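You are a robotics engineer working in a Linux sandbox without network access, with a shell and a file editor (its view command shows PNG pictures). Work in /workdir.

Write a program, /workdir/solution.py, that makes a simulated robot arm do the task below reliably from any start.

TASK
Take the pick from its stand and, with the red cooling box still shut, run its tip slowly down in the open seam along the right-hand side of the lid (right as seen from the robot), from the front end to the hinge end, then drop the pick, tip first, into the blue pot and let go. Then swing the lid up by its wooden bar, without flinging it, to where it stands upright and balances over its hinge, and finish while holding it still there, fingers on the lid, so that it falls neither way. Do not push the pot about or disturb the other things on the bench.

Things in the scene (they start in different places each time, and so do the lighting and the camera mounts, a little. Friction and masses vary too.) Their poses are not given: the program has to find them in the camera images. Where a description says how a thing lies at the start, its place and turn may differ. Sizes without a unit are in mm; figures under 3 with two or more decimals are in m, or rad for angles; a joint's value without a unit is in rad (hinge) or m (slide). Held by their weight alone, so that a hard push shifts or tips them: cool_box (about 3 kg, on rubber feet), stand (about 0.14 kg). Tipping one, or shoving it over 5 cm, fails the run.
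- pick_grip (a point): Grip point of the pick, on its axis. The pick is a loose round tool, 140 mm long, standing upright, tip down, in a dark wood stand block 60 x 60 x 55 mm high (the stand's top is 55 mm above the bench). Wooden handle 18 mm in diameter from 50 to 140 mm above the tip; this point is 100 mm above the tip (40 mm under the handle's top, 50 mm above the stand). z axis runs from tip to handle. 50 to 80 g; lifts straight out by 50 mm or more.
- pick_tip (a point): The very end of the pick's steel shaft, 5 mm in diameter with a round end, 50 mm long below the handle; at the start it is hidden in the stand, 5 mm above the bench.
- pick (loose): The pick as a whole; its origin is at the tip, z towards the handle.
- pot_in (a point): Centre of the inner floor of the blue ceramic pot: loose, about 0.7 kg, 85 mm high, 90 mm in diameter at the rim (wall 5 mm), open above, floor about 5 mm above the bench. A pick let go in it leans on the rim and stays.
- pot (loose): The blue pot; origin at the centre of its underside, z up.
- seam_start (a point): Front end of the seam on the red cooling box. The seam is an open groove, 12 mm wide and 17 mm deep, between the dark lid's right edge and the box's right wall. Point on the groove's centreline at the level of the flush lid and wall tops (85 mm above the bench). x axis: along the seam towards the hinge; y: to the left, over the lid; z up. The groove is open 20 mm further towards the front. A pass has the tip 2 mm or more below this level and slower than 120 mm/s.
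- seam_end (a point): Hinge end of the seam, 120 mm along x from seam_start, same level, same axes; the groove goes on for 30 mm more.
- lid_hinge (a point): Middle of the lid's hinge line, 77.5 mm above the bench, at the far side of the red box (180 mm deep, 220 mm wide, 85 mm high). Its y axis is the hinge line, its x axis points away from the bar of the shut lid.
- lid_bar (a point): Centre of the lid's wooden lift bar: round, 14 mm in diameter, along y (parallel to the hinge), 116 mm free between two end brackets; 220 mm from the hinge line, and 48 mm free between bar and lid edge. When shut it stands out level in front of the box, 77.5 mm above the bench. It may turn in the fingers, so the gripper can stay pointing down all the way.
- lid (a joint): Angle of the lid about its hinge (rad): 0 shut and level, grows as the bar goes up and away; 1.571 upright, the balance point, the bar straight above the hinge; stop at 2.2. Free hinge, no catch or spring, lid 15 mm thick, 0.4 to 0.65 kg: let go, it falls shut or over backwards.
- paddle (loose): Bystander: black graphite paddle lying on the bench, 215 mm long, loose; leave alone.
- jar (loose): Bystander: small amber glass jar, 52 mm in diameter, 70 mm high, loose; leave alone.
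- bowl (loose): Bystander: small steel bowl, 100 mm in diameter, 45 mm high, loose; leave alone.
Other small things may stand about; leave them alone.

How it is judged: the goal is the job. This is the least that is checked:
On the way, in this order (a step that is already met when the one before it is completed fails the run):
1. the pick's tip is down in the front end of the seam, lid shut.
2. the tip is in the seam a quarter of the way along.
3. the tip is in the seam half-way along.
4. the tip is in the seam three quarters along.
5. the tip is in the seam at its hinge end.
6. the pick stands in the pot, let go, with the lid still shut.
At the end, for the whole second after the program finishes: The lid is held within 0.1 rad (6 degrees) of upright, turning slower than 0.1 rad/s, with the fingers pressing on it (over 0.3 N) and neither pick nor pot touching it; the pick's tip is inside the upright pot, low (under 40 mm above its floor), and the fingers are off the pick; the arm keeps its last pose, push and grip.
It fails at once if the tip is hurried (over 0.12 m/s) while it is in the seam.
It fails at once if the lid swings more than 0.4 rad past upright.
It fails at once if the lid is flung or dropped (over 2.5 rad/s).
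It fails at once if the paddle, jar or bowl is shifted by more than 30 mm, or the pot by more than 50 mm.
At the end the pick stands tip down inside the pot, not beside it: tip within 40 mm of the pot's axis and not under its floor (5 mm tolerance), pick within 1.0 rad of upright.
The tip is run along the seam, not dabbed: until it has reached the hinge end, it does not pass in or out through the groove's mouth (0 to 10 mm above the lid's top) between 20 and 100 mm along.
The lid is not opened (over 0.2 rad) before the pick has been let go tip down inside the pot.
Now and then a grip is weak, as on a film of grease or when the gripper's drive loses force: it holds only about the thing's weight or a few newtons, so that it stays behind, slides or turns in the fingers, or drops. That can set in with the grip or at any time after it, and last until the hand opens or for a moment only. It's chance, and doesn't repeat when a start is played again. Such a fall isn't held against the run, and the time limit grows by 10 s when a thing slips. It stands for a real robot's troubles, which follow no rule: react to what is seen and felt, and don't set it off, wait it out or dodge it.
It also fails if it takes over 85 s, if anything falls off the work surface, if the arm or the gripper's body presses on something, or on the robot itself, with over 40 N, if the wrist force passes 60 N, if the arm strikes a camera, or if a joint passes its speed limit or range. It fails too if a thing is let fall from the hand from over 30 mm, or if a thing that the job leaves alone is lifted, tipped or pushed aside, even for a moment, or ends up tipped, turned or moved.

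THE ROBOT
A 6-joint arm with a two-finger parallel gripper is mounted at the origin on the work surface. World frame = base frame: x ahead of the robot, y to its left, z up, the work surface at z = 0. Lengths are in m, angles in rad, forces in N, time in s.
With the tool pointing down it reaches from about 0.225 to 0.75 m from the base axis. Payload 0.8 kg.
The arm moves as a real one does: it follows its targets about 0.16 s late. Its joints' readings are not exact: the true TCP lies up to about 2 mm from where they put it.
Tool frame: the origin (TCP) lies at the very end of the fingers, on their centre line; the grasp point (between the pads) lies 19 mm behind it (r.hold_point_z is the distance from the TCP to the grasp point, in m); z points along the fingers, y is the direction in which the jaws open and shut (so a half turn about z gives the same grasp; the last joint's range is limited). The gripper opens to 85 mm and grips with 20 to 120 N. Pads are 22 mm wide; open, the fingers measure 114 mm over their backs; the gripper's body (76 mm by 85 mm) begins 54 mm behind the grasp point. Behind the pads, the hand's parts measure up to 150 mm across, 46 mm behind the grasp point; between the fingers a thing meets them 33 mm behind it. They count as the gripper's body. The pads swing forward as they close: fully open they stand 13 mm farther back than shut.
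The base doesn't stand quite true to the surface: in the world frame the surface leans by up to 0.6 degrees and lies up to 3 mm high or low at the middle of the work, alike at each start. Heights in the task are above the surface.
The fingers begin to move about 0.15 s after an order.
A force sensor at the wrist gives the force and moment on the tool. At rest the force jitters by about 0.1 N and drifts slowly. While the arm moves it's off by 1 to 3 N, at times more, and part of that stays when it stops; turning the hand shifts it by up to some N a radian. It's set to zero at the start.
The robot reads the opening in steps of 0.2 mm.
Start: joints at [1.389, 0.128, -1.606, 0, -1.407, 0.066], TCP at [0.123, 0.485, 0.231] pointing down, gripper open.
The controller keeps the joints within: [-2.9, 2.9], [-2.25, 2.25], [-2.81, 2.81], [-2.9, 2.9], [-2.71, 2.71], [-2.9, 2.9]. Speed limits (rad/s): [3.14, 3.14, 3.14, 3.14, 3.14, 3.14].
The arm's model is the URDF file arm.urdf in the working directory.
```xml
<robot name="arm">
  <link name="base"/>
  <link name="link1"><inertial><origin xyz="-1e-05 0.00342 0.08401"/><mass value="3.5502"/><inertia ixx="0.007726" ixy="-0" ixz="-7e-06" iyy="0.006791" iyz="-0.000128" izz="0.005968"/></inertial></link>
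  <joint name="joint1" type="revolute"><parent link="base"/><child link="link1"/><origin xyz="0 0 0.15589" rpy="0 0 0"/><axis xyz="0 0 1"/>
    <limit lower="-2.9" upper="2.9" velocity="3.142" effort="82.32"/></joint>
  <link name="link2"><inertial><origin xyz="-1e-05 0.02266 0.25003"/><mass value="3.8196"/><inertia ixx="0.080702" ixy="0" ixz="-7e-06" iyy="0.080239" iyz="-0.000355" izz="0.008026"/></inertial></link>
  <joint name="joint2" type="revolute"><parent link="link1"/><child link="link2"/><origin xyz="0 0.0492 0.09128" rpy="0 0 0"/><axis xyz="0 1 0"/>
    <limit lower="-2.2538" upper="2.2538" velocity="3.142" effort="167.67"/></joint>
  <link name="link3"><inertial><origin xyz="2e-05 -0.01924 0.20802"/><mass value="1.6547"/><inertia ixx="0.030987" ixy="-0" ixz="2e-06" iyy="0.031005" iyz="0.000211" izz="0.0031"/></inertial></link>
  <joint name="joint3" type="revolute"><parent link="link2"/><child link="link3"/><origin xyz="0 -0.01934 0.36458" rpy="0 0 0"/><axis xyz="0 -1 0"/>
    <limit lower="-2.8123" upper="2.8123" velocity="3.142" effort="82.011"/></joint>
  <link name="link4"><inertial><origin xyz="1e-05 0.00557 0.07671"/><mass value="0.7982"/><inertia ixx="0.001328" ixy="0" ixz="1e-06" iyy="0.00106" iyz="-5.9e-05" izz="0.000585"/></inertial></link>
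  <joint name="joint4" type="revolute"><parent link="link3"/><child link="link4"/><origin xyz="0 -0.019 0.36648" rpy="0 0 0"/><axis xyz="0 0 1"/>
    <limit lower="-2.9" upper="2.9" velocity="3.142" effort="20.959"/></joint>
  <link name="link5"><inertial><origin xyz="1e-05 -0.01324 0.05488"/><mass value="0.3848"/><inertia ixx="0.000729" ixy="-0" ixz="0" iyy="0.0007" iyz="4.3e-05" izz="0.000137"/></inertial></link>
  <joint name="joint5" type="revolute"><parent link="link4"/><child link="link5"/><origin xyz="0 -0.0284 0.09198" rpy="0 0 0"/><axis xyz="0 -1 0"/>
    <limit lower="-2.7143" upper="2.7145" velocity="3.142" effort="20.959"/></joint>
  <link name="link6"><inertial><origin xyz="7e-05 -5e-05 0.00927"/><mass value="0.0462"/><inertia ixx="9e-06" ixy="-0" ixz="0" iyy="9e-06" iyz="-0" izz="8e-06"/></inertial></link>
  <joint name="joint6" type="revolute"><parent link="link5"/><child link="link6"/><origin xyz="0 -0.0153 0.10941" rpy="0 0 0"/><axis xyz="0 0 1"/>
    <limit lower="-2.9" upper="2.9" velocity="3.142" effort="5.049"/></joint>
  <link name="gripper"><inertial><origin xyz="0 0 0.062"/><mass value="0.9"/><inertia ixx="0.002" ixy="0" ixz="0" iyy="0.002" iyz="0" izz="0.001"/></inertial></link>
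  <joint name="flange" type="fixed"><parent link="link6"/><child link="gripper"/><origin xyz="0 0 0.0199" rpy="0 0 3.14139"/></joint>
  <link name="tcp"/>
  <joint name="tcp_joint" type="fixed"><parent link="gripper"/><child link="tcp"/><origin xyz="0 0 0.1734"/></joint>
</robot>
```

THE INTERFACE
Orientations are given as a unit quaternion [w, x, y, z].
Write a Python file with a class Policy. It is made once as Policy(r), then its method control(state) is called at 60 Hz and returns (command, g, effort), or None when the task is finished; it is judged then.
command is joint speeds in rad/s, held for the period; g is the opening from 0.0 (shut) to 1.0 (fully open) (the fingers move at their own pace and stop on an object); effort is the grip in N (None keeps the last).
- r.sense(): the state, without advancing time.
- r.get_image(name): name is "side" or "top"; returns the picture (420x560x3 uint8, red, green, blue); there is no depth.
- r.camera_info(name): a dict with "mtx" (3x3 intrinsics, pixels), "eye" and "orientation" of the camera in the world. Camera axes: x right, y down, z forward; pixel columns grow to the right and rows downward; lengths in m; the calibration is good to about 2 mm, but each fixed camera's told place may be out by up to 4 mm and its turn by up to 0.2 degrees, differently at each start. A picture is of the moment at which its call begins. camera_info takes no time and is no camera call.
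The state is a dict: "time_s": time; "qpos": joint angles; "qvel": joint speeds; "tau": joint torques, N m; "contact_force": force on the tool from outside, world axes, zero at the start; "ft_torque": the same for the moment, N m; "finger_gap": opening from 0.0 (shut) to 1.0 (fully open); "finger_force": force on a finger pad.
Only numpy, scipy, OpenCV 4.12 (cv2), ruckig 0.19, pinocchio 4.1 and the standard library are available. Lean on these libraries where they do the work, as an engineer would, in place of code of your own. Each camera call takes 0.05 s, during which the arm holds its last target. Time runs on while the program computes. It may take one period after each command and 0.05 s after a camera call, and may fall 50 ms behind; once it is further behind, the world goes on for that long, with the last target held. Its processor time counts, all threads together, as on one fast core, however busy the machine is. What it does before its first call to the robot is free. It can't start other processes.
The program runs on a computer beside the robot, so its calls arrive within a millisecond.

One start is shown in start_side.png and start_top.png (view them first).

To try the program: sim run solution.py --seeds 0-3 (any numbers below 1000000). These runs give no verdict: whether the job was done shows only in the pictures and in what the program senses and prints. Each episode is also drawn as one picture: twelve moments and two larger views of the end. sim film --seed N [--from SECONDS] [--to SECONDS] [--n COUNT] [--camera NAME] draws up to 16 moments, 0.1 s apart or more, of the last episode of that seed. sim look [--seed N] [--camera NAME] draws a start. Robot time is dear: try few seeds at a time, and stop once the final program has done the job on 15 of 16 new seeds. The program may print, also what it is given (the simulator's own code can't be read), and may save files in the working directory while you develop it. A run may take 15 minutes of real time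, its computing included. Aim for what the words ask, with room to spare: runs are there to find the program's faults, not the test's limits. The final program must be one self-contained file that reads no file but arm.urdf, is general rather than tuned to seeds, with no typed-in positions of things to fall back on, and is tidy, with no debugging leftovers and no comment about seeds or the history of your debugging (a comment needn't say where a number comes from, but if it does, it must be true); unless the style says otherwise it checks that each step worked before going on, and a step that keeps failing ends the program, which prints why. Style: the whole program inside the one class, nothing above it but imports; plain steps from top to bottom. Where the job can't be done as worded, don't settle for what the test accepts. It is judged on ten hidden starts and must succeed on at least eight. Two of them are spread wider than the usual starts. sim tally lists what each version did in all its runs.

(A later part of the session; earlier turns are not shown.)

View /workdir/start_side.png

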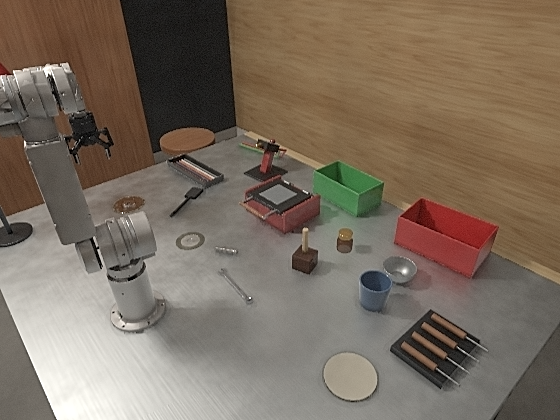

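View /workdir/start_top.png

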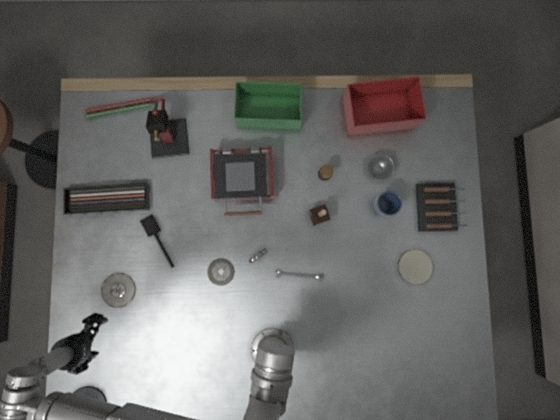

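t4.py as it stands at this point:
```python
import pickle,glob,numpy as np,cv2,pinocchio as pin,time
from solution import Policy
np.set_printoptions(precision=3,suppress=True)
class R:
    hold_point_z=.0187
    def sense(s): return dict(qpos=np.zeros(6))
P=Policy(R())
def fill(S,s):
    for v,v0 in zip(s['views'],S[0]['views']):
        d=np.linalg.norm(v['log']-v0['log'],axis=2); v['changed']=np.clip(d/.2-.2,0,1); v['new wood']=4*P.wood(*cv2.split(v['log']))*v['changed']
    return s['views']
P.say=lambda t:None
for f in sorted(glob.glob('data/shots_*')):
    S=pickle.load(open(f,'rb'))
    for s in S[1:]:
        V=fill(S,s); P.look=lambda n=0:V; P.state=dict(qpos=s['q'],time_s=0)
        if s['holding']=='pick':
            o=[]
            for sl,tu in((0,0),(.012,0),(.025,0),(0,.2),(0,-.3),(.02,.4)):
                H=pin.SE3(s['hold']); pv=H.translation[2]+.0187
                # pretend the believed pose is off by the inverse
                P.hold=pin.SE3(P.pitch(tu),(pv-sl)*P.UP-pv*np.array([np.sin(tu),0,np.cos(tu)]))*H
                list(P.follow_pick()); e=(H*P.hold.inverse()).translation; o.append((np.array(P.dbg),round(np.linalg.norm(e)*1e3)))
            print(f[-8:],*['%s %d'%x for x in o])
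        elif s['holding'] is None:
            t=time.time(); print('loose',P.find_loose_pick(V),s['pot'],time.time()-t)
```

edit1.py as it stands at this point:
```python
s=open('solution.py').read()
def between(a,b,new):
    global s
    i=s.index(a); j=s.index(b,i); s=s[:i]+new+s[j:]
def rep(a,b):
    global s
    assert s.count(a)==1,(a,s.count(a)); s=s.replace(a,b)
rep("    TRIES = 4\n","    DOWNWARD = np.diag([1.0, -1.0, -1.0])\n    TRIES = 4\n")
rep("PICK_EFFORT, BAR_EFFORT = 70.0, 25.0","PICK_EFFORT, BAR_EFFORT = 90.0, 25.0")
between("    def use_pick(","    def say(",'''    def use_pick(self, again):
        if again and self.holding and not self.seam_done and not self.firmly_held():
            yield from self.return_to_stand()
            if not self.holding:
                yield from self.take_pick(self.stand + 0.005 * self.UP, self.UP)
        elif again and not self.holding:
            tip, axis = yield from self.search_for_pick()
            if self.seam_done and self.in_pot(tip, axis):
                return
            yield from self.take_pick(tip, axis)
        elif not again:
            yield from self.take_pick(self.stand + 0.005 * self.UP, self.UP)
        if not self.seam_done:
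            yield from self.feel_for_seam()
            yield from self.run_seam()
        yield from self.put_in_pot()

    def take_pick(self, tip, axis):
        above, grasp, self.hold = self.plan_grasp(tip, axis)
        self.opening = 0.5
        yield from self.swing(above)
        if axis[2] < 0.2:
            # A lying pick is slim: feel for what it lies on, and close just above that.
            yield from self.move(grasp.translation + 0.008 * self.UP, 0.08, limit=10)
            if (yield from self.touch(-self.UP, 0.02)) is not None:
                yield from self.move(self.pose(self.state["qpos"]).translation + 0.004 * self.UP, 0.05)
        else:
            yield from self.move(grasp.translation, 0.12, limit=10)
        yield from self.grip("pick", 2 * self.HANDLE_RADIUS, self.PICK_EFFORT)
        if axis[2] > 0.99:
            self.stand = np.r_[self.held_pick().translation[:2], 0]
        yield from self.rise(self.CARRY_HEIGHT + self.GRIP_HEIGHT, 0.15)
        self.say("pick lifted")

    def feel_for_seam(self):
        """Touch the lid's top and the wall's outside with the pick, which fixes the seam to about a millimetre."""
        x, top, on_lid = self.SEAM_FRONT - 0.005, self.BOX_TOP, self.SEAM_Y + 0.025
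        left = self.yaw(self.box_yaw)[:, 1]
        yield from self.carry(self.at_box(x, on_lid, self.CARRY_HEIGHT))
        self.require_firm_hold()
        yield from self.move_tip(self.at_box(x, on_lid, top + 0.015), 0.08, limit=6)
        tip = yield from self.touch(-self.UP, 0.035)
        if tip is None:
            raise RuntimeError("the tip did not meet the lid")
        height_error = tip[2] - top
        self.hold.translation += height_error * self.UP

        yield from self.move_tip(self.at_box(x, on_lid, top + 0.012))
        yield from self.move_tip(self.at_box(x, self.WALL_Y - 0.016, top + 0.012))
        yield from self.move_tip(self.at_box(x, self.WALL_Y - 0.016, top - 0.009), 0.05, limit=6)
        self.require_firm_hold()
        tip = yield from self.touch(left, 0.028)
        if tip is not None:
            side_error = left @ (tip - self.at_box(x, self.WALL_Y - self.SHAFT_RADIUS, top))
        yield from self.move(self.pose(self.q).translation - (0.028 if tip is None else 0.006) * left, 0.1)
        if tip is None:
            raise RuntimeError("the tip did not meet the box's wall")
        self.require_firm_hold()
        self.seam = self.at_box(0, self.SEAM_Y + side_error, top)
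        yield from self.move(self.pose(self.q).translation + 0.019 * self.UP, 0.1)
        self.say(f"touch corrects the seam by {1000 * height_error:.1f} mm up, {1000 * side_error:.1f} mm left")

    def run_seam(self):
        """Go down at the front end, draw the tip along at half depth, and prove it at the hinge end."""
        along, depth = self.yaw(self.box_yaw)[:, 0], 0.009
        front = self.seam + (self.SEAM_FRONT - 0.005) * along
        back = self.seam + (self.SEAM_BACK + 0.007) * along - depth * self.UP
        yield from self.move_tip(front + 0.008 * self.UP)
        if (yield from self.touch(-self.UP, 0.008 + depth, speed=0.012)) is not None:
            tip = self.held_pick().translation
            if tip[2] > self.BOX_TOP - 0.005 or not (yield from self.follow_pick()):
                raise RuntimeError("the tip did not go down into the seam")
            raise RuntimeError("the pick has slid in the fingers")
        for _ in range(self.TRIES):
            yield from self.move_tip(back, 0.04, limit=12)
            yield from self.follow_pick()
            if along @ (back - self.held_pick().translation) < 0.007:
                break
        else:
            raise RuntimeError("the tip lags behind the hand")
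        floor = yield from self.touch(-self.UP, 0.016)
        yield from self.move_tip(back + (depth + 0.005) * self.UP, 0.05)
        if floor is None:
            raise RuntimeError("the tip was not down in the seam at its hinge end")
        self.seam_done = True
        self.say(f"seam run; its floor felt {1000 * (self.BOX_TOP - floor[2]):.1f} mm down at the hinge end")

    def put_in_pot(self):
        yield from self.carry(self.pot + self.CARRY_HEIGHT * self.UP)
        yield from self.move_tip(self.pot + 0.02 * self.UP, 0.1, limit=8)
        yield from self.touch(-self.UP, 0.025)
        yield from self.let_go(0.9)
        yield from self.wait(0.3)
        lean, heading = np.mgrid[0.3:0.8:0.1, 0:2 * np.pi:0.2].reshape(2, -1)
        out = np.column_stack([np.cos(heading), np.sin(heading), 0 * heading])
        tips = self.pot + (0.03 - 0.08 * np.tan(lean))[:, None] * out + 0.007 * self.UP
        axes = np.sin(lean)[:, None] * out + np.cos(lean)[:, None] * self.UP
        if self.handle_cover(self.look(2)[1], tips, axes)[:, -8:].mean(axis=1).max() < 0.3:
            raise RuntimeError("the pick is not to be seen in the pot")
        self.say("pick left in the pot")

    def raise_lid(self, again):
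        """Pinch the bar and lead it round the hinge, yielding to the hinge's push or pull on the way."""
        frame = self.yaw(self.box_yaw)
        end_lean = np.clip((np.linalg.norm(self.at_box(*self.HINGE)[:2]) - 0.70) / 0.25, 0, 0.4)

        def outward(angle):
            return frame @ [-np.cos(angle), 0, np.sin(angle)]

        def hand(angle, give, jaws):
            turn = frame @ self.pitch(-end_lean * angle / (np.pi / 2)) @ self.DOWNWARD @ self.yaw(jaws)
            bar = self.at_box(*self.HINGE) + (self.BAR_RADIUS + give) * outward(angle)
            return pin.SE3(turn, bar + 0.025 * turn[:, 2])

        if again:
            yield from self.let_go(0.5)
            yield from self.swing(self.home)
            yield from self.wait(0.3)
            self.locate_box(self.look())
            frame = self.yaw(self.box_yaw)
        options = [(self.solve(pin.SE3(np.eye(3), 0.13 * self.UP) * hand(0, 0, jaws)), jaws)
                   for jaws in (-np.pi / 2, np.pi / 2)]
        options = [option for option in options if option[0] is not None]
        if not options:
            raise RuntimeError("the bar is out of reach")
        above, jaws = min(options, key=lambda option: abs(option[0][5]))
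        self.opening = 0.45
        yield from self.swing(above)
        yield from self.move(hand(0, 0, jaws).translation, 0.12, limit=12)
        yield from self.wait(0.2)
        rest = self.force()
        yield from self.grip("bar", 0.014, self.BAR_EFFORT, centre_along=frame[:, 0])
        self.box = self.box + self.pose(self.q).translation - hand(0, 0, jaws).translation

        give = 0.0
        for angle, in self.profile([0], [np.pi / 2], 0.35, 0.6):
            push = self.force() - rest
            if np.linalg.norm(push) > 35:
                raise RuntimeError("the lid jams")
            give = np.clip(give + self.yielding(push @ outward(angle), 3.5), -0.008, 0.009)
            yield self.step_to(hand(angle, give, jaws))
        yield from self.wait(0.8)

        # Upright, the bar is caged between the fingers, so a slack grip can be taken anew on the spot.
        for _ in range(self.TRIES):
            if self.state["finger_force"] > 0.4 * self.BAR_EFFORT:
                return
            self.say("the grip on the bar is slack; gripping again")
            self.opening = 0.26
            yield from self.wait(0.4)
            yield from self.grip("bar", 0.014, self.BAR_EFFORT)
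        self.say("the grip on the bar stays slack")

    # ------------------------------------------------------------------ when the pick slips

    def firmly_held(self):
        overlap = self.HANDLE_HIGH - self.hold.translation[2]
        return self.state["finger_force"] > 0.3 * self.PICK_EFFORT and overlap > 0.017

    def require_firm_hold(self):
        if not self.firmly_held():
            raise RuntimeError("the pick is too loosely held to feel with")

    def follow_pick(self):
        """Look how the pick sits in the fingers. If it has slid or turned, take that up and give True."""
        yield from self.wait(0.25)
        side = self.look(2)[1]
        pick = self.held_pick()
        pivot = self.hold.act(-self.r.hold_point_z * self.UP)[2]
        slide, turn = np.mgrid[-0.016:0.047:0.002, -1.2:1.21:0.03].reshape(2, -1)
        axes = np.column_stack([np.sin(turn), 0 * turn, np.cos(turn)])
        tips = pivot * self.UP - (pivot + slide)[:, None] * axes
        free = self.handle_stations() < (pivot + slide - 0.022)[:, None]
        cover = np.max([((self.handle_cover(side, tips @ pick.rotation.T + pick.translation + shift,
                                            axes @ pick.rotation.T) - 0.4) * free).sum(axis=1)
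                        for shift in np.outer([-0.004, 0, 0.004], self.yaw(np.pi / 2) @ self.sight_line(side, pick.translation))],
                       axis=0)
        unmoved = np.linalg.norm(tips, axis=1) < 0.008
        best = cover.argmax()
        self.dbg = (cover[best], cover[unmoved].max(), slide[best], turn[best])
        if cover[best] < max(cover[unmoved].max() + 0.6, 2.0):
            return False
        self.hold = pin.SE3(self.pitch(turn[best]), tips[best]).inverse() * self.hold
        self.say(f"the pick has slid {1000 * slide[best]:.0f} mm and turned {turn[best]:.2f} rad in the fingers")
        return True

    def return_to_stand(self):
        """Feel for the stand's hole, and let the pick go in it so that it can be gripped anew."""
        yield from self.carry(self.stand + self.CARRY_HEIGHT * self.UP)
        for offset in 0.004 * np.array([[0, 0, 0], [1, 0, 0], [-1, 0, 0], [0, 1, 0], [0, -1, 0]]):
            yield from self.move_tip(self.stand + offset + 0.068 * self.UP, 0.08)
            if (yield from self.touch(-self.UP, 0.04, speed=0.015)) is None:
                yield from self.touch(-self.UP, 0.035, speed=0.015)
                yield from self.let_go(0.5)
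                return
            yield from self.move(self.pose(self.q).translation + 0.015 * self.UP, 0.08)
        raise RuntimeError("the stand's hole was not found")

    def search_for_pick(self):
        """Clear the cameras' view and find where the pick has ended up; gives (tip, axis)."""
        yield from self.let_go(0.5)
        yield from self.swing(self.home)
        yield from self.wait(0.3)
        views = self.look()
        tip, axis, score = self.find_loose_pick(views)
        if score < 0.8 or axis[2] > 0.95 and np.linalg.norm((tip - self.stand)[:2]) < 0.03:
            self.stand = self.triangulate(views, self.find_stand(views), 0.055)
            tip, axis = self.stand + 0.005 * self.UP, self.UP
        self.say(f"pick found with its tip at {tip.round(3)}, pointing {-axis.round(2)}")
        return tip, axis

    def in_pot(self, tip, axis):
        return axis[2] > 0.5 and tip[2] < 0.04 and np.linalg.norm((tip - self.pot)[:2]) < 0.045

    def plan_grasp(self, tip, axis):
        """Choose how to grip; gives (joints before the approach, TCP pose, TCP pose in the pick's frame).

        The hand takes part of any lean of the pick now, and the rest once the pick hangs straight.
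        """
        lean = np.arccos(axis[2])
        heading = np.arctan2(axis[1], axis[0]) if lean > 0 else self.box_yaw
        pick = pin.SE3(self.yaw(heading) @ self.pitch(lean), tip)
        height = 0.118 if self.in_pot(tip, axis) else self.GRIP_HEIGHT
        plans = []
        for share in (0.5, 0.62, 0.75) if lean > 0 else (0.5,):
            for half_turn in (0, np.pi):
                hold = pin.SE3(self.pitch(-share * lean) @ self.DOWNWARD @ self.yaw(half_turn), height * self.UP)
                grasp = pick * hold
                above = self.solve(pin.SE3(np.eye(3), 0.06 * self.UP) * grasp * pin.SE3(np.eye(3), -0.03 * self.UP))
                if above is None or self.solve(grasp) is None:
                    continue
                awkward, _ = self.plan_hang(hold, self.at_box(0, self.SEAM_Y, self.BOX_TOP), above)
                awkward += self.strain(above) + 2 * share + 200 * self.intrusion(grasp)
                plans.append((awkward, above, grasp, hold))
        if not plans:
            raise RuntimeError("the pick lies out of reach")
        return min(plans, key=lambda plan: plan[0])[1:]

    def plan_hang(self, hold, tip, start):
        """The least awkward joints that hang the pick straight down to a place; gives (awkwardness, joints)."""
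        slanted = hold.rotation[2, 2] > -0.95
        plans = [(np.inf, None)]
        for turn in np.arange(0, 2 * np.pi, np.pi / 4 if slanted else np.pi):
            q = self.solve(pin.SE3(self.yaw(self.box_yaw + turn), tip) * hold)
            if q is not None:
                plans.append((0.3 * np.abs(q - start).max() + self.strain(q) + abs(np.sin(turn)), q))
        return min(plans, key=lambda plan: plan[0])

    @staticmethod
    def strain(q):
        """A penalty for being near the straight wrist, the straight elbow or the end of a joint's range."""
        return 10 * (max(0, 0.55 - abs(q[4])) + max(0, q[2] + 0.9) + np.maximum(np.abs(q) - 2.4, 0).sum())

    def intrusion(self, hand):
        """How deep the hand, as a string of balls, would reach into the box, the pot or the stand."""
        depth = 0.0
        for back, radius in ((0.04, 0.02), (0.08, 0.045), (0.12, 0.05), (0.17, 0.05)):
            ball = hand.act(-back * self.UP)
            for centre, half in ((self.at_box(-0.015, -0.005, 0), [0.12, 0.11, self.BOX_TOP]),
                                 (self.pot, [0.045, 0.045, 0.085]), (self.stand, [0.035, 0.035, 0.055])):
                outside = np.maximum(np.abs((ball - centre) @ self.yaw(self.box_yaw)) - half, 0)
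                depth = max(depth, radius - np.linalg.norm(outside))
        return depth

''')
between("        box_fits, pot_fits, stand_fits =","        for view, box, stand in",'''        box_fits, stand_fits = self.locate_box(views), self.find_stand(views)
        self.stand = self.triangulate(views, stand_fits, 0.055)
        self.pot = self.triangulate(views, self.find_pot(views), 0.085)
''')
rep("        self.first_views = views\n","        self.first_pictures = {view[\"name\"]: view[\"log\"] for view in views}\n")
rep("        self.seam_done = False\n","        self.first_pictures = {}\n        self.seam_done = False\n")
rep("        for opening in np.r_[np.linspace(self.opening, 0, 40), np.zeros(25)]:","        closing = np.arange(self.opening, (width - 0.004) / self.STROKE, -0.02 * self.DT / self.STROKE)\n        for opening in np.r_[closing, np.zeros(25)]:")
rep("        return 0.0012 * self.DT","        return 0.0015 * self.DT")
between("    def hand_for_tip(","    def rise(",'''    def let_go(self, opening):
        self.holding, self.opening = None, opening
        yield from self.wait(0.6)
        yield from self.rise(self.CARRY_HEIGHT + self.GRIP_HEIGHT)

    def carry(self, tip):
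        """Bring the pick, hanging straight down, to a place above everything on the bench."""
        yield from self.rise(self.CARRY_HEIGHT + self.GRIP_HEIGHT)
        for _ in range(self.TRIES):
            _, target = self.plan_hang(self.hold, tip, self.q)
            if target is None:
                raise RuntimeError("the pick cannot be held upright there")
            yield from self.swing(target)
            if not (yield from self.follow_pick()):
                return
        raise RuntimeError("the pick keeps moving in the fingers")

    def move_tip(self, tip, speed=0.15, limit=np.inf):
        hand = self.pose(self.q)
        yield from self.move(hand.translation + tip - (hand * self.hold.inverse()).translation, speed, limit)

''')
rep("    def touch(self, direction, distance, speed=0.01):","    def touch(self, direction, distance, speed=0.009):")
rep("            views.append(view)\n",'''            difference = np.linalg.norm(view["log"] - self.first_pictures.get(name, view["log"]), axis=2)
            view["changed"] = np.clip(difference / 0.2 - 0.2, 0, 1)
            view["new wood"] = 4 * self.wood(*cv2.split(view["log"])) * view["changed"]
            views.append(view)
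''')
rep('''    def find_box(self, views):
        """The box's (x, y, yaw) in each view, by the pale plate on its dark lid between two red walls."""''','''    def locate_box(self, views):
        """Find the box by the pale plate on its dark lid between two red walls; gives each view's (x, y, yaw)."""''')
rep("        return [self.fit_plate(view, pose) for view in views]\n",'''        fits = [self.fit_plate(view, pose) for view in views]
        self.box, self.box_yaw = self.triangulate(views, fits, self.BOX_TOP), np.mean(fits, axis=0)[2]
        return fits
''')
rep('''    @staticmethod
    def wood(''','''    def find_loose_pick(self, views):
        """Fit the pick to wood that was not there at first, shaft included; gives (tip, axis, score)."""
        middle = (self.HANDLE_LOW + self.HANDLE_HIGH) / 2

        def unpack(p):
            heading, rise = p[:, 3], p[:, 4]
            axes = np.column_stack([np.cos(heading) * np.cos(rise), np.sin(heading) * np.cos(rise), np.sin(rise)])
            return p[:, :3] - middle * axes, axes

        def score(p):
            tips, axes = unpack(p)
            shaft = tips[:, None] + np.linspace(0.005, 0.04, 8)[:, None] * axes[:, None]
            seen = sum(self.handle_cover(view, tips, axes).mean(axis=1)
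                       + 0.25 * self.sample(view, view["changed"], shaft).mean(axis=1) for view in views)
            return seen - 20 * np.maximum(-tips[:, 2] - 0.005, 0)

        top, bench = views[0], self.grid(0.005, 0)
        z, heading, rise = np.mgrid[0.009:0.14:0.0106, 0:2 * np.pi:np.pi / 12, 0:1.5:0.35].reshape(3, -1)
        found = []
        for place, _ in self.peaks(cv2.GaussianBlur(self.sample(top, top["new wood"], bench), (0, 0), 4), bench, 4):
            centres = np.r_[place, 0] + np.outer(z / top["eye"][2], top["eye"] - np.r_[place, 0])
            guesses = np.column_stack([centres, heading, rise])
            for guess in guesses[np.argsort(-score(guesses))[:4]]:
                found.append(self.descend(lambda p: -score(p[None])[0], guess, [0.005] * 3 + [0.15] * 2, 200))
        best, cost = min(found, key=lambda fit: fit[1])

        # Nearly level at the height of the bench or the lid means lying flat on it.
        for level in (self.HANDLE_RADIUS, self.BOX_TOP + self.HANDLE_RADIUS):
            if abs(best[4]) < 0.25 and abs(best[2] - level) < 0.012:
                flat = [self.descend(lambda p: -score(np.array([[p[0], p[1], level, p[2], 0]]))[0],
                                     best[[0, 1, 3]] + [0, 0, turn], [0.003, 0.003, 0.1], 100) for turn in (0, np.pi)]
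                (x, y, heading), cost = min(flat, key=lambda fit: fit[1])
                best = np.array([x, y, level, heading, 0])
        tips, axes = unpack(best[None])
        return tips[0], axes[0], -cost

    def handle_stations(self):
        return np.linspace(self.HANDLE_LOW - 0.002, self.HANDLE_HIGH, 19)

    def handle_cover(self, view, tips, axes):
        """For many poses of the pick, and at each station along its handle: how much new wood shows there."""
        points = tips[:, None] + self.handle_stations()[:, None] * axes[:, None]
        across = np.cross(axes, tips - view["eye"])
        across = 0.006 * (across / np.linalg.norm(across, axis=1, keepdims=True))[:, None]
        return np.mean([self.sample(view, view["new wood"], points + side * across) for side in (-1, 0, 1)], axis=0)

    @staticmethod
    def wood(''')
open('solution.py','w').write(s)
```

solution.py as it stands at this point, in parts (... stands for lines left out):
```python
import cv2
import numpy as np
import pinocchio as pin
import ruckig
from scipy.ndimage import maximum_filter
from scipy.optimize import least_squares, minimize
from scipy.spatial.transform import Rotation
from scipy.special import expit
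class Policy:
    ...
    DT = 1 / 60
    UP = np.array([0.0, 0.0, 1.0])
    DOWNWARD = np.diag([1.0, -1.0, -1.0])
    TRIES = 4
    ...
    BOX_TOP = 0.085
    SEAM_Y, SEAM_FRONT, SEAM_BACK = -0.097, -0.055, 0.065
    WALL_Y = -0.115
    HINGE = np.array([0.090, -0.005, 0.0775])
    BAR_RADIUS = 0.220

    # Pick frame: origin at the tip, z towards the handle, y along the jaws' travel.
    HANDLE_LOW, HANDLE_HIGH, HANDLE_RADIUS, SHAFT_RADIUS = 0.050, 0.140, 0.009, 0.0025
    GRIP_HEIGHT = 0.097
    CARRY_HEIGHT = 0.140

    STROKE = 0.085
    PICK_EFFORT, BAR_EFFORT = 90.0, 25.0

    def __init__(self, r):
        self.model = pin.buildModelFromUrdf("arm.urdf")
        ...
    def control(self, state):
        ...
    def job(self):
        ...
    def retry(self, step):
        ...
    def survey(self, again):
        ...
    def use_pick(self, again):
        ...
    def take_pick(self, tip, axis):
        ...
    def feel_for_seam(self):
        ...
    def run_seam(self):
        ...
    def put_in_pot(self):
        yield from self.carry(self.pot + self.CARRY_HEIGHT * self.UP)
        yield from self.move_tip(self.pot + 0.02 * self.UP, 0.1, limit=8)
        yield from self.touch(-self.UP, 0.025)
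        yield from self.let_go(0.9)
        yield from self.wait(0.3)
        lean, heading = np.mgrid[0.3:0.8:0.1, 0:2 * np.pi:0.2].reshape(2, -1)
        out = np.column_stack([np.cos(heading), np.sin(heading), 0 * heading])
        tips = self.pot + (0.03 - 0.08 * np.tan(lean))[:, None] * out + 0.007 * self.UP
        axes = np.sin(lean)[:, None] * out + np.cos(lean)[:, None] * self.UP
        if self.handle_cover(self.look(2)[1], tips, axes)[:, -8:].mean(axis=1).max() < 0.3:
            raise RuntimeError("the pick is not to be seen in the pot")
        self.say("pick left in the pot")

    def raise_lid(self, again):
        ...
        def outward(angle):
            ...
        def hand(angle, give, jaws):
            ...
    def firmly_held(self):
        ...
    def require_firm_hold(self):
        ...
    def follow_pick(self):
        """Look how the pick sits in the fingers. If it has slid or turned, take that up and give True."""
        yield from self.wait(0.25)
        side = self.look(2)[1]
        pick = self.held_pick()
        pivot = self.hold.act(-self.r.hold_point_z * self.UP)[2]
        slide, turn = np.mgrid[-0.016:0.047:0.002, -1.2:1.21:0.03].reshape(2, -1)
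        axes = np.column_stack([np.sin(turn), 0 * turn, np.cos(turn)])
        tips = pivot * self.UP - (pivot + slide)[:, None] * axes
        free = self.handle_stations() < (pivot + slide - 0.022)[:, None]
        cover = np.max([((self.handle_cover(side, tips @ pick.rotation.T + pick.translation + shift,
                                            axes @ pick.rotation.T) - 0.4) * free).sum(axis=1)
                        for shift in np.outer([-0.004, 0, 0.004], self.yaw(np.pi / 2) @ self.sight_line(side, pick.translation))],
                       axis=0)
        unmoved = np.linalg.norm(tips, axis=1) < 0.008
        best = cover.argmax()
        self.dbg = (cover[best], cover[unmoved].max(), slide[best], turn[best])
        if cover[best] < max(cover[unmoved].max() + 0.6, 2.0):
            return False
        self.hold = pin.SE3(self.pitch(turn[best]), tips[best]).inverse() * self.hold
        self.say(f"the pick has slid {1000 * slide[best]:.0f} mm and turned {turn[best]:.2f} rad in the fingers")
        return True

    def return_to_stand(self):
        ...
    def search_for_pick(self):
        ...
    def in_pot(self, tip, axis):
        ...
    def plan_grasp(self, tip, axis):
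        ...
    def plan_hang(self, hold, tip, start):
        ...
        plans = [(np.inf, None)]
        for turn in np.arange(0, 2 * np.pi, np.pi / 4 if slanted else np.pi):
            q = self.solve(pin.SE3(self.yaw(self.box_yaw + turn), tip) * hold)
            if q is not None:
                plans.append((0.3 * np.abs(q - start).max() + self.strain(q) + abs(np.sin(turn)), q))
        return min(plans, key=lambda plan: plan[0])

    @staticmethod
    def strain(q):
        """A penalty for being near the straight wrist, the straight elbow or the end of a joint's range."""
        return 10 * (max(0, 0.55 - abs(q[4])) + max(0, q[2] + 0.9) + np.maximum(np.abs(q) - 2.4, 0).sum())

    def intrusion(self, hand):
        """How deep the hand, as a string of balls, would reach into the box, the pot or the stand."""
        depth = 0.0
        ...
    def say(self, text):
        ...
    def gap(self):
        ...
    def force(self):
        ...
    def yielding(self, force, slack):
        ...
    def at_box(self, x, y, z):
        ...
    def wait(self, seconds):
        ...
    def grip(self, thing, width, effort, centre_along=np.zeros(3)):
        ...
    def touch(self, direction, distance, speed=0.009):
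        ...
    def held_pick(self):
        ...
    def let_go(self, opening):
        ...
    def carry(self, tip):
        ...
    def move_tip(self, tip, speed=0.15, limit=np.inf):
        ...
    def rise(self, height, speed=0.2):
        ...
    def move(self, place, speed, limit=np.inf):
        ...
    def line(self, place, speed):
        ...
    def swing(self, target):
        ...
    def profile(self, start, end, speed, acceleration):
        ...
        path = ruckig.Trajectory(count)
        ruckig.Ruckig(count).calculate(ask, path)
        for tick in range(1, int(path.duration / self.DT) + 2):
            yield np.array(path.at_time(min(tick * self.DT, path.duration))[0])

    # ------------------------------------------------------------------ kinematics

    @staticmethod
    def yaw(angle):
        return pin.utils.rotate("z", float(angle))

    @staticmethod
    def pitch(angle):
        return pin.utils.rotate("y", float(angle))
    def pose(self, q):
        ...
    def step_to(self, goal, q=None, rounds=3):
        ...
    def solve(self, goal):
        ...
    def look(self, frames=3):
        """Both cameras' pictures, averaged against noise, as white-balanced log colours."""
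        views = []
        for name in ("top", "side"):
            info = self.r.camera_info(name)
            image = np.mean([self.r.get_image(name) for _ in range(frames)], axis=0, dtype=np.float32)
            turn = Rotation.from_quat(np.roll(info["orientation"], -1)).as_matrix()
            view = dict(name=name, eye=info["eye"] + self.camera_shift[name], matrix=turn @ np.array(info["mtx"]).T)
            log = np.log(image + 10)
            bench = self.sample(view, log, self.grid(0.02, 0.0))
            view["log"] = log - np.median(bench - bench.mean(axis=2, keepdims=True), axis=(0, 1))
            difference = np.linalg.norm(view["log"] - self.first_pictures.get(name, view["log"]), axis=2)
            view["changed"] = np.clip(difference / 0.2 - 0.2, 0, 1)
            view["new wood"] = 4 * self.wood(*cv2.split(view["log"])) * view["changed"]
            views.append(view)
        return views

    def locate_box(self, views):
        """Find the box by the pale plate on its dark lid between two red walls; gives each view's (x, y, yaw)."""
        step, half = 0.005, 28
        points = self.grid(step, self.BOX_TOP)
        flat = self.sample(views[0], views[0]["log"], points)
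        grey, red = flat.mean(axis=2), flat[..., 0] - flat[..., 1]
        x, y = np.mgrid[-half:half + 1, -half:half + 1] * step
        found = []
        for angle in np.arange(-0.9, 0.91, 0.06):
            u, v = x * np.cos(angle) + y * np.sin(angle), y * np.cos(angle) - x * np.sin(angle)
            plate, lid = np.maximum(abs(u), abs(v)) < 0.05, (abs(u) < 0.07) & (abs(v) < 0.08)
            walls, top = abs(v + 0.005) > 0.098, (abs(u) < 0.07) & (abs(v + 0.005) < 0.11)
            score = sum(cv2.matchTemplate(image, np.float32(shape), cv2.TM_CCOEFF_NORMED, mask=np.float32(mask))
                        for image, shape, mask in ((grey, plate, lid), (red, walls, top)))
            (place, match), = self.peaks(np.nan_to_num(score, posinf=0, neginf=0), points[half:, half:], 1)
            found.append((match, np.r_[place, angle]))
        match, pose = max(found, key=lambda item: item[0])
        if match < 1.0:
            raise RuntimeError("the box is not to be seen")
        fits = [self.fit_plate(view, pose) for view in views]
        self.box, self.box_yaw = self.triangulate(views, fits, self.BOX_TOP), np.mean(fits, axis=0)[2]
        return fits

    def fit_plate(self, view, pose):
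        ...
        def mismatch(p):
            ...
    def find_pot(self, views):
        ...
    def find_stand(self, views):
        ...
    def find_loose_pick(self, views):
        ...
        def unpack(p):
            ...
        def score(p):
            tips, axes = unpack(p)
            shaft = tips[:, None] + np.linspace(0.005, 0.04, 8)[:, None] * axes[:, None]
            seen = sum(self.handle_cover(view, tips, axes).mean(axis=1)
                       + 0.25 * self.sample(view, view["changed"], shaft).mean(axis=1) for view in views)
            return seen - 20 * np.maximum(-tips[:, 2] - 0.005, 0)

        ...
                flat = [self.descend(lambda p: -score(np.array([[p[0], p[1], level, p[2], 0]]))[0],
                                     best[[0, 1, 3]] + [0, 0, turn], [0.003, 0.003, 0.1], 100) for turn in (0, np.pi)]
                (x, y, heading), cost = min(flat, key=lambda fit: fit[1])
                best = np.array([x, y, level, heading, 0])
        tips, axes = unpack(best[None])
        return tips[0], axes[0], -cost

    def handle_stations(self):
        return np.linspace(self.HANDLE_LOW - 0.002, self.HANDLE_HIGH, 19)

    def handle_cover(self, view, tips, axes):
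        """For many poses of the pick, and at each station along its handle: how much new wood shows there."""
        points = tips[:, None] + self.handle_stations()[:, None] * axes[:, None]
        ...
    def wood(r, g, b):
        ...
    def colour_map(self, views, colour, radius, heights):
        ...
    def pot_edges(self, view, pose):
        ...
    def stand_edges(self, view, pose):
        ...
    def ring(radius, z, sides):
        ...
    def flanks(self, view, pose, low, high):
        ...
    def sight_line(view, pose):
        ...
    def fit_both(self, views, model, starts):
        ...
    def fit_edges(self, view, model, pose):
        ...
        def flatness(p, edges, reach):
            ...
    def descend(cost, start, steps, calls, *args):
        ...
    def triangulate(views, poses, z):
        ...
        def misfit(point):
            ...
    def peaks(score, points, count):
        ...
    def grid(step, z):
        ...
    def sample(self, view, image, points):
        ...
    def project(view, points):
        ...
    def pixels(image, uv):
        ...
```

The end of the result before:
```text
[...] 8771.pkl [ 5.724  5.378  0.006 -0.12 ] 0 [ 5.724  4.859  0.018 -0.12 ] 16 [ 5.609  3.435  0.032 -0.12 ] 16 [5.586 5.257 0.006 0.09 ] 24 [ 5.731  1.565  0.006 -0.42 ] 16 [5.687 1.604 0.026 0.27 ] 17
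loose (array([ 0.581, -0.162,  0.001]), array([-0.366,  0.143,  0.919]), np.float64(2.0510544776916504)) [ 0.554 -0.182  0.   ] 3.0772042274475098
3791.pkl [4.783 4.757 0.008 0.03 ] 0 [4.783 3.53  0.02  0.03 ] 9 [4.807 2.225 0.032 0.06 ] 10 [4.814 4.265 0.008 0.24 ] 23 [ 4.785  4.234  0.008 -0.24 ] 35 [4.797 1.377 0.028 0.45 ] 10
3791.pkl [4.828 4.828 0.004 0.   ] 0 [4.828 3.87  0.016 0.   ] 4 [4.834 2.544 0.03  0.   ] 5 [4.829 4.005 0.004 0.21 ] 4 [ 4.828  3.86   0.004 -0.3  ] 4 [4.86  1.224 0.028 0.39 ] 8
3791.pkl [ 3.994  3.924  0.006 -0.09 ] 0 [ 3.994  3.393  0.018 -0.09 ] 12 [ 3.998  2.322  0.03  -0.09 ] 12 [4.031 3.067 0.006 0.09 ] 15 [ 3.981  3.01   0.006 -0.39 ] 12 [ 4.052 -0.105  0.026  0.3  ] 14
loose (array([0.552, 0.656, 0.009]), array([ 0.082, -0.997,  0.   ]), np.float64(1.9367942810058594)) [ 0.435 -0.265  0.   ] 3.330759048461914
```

```bash
cd /workdir; cat > t5.py <<'E'
exec(open('t4.py').read().split("P.say=")[0])
rows=[]
for f in sorted(glob.glob('data/shots_*'))[:3]:
    S=pickle.load(open(f,'rb')); row=[]
    for s in S[1:4]:
        v=fill(S,s)[1]; c=P.project(v,P.pose(s['q']).translation-[0,0,.04]).astype(int)-[13,26]
        cr=lambda a:a[c[1]:c[1]+52,c[0]:c[0]+26]
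        L=v['log']; g=lambda a:np.dstack([a]*3)*255
        for im in ((np.exp(L)-10)[...,::-1]*1.3,g(v['new wood']),g(np.linalg.norm(L-S[0]['views'][1]['log'],axis=2)),g((L[...,0]-L[...,2])*1.5)):
            im=cv2.resize(cr(im).clip(0,255).astype(np.uint8),None,fx=6,fy=6,interpolation=cv2.INTER_NEAREST)
            T=P.pose(s['q'])*pin.SE3(s['hold']).inverse()
            for z in(0,.05,.097):
                e=(P.project(v,T.act(np.array([0,0,z])))-c+.5)*6; cv2.circle(im,tuple(e.astype(int)),2,(0,255,0),-1)
            row.append(im)
    rows.append(np.hstack(row))
cv2.imwrite('fit.png',np.vstack(rows))
E
python3 t5.py
```

View /workdir/fit.png

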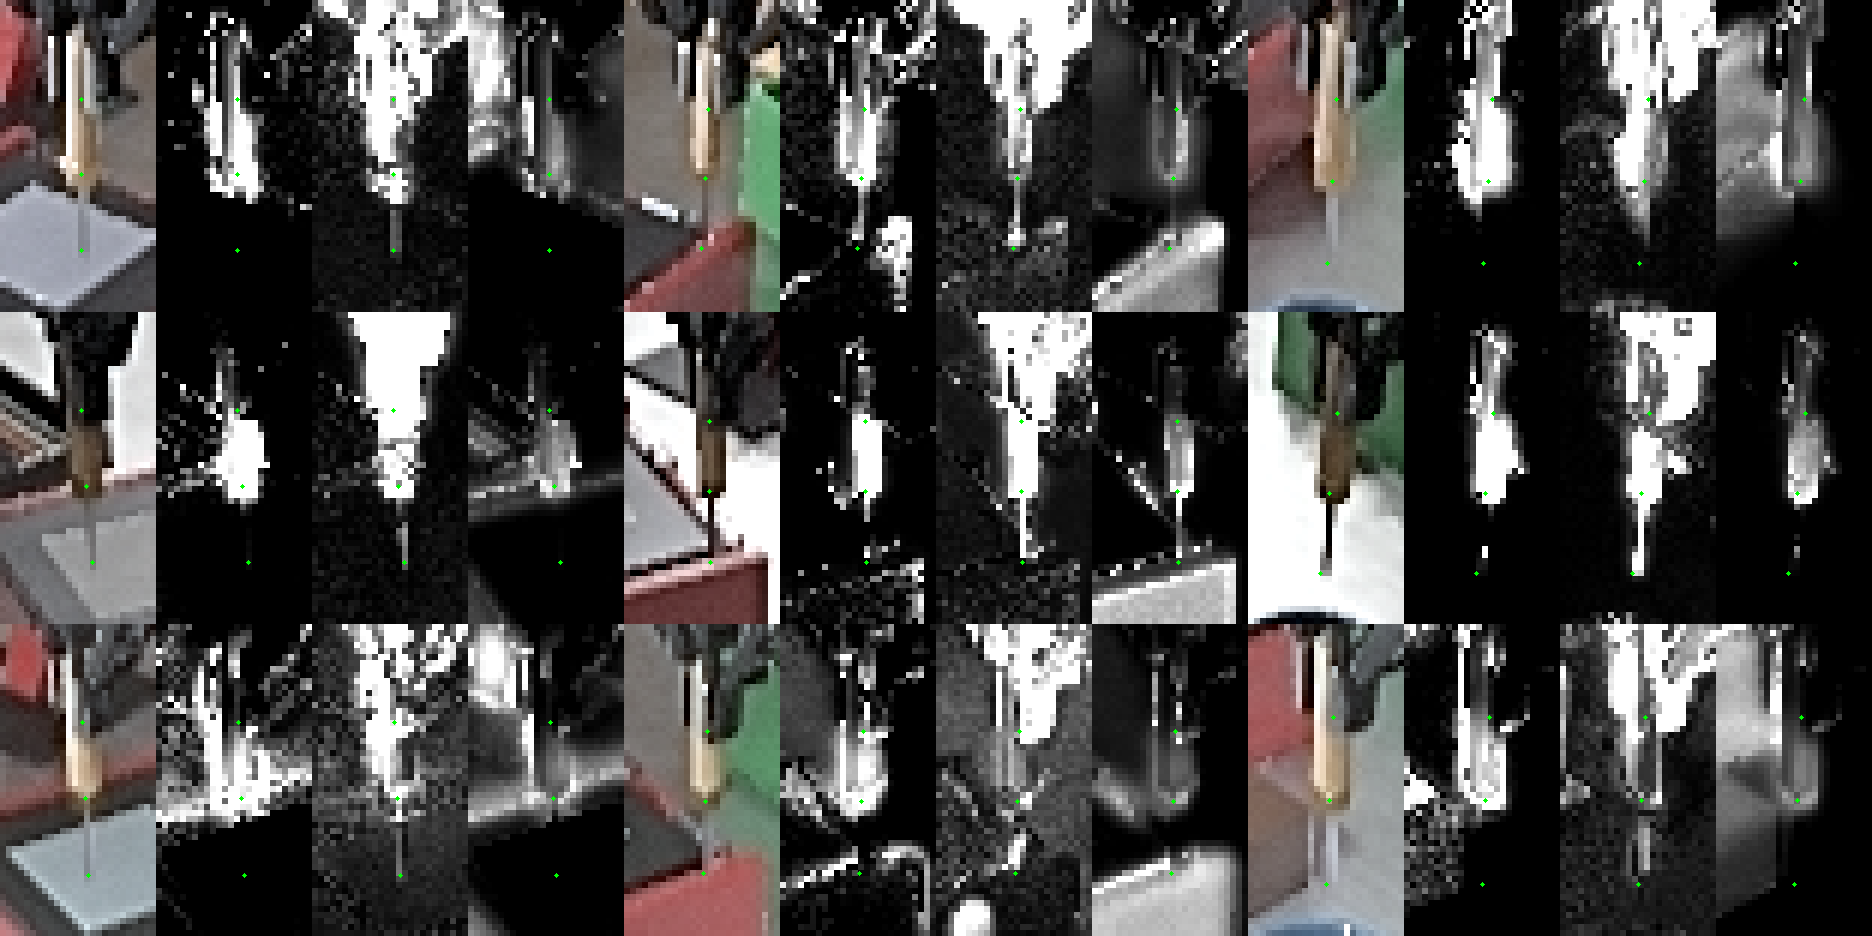

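```bash
cd /workdir; cat > edit2.py <<'E'
exec(open('edit1.py').read().split('rep("    TRIES')[0])
between("            difference = np.linalg.norm","            views.append(view)",'''            view.update(self.compare(view["log"], self.first_pictures.get(name, view["log"])))
''')
rep('''    def locate_box(''','''    def compare(self, now, before):
        """The maps in which the pick is sought, from a picture and the same camera's first one."""
        grey, grey_before = (np.log(np.exp(picture).mean(axis=2)) for picture in (now, before))
        wood, wood_before = (4 * self.wood(*cv2.split(cv2.GaussianBlur(picture, (0, 0), 0.8)))
                             for picture in (now, before))
        return {"grey": grey, "change": grey - grey_before, "wood": wood, "new wood": wood * (1 - wood_before)}

    def locate_box(''')
between("    def handle_stations(","    @staticmethod\n    def wood(",'''    def pick_evidence(self, view, tips, axes):
        """For many poses of the pick, and at each of its STATIONS: how much the picture looks like it, 0 to 1."""
        uv = self.project(view, tips[:, None] + self.STATIONS[:, None] * axes[:, None])
        along = uv[:, -1:] - uv[:, :1]
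        across = along[..., ::-1] * [1, -1] / (np.linalg.norm(along, axis=2, keepdims=True) + 1e-9)
        radius = self.HANDLE_RADIUS * view["focal"] / ((tips + 0.08 * axes - view["eye"]) @ view["matrix"][:, 2])
        on_shaft = self.STATIONS < self.HANDLE_LOW

        def at(name, stations, offset):
            return self.pixels(view[name], uv[:, stations] + np.reshape(offset, (-1, 1, 1)) * across)

        middle, left, right = (at("change", on_shaft, offset) for offset in (0, -2, 2))
        ridge = np.maximum(middle - np.maximum(left, right), np.minimum(left, right) - middle)
        flanks = sum(np.tanh(abs(at("grey", ~on_shaft, side * (radius - 0.9))
                                 - at("grey", ~on_shaft, side * (radius + 0.9))) / 0.3) for side in (-1, 1))
        wood = sum(at("wood", ~on_shaft, side * radius / 2) for side in (-1, 1))
        return np.hstack([np.tanh(np.maximum(ridge, 0) / 0.12), flanks / 2 * (0.3 + 0.7 * wood / 2)])

    def new_wood(self, view, tips, axes):
        """How much of the handle's upper half, for many poses, shows wood where at first there was none."""
        points = tips[:, None] + self.STATIONS[-9:, None] * axes[:, None]
        return self.sample(view, view["new wood"], points).mean(axis=1)

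''')
rep("    GRIP_HEIGHT = 0.097\n","    STATIONS = np.arange(0.0025, HANDLE_HIGH, 0.005)\n    GRIP_HEIGHT = 0.097\n")
rep('''view = dict(name=name, eye=info["eye"] + self.camera_shift[name], matrix=turn @ np.array(info["mtx"]).T)''','''view = dict(name=name, eye=info["eye"] + self.camera_shift[name],
                        matrix=turn @ np.array(info["mtx"]).T, focal=info["mtx"][0][0])''')
rep("if self.handle_cover(self.look(2)[1], tips, axes)[:, -8:].mean(axis=1).max() < 0.3:","if max(self.new_wood(view, tips, axes).max() for view in self.look(2)) < 0.3:")
between("            shaft = tips[:, None] + np.lin","            return seen -",'''            seen = sum(self.pick_evidence(view, tips, axes).mean(axis=1) + 0.5 * self.new_wood(view, tips, axes)
                       for view in views)
''')
between("        free = self.handle_stations()","            return False",'''        free = self.STATIONS < (pivot + slide - 0.022)[:, None]
        sideways = self.yaw(np.pi / 2) @ self.sight_line(side, pick.translation)
        seen = [self.pick_evidence(side, tips @ pick.rotation.T + pick.translation + shift * sideways,
                                   axes @ pick.rotation.T) for shift in np.linspace(-0.006, 0.006, 7)]
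        score = ((np.array(seen) - 0.3) * free).sum(axis=2).max(axis=0)
        best = score.argmax()
        unmoved = score[np.linalg.norm(tips, axis=1) < 0.008].max()
        self.dbg = (score[best], unmoved, slide[best], turn[best])
        if score[best] < max(unmoved + 1.0, 3.0):
''')
rep("-1.2:1.21:0.03","-0.9:0.91:0.025")
open('solution.py','w').write(s)
E
python3 edit2.py; python3 - <<'E'
s=open('/workdir/t4.py').read()
i=s.index("        d=np"); j=s.index("    return s['views']")
s=s[:i]+"        v.update(P.compare(v['log'],v0['log'])); v['focal']=dict(top=332.2,side=403.6)[v['name']]\n"+s[j:]
open('/workdir/t4.py','w').write(s)
E
time python3 t4.py
```

```text
8739.pkl [ 9.769  9.331  0.01  -0.075] 0 [ 9.769  8.852  0.022 -0.075] 12 [ 9.704  7.049  0.034 -0.075] 13 [9.763 8.451 0.01  0.125] 13 [ 9.765  1.94   0.01  -0.375] 13 [9.782 4.912 0.03  0.325] 13
8739.pkl [11.245 11.245  0.004 -0.05 ] 0 [11.245  9.999  0.016 -0.05 ] 7 [11.277  7.389  0.024 -0.075] 9 [11.252  8.675  0.004  0.15 ] 7 [11.241  2.883  0.004 -0.375] 10 [11.253  6.212  0.024  0.35 ] 7
8739.pkl [ 8.286  7.438  0.01  -0.125] 0 [ 8.286  7.029  0.022 -0.125] 19 [ 8.442  7.303  0.034 -0.125] 18 [8.292 7.139 0.01  0.075] 19 [ 8.265  2.873  0.01  -0.425] 19 [8.312 0.597 0.03  0.275] 19
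loose (array([ 0.492, -0.23 ,  0.009]), array([-0.426,  0.358,  0.831]), np.float64(1.771269679069519)) [ 0.474 -0.214  0.   ] 4.356236696243286
8771.pkl [10.73  10.432  0.008  0.   ] 0 [10.73   8.389  0.02   0.   ] 8 [10.868  5.3    0.032 -0.025] 8 [10.73   3.104  0.008  0.2  ] 8 [10.73   2.321  0.008 -0.3  ] 8 [10.73   0.267  0.028  0.4  ] 8
8771.pkl [13.142 13.142  0.    -0.025] 0 [13.142 12.478  0.012 -0.025] 12 [13.274 10.81   0.024  0.   ] 1 [13.142  7.393  0.     0.175] 3 [13.148  3.391  0.    -0.325] 3 [13.142  2.582  0.02   0.375] 3
8771.pkl [13.364 13.364  0.004 -0.025] 0 [13.364 11.577  0.016 -0.025] 5 [13.621  8.155  0.03  -0.025] 6 [13.364  6.958  0.004  0.175] 5 [13.364 -1.387  0.004 -0.325] 5 [13.364  2.462  0.024  0.375] 5
loose (array([ 0.572, -0.19 , -0.003]), array([-0.256,  0.389,  0.885]), np.float64(2.4121294021606445)) [ 0.554 -0.182  0.   ] 4.5343663692474365
3791.pkl [9.382 9.382 0.    0.   ] 0 [9.382 8.942 0.012 0.   ] 12 [9.389 6.662 0.024 0.025] 3 [9.382 1.995 0.    0.2  ] 0 [ 9.382  1.76   0.    -0.3  ] 0 [9.382 1.761 0.02  0.4  ] 0
3791.pkl [ 9.746  9.543  0.006 -0.1  ] 0 [ 9.746  8.156  0.018 -0.1  ] 14 [ 9.934  6.162  0.03  -0.075] 10 [9.742 5.153 0.006 0.125] 11 [ 9.804  1.504  0.006 -0.4  ] 14 [ 9.732 -0.029  0.026  0.325] 11
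3791.pkl [ 8.967  8.759  0.006 -0.05 ] 0 [ 8.967  8.184  0.018 -0.05 ] 12 [ 8.955  5.269  0.036 -0.05 ] 13 [8.961 4.812 0.006 0.15 ] 9 [ 8.948  0.034  0.006 -0.35 ] 9 [8.941 0.33  0.028 0.35 ] 10
loose (array([ 0.459, -0.273,  0.009]), array([-0.576,  0.155,  0.802]), np.float64(1.6319329738616943)) [ 0.435 -0.265  0.   ] 4.6803271770477295

real	0m28.799s
user	0m28.167s
sys	0m0.737s
```

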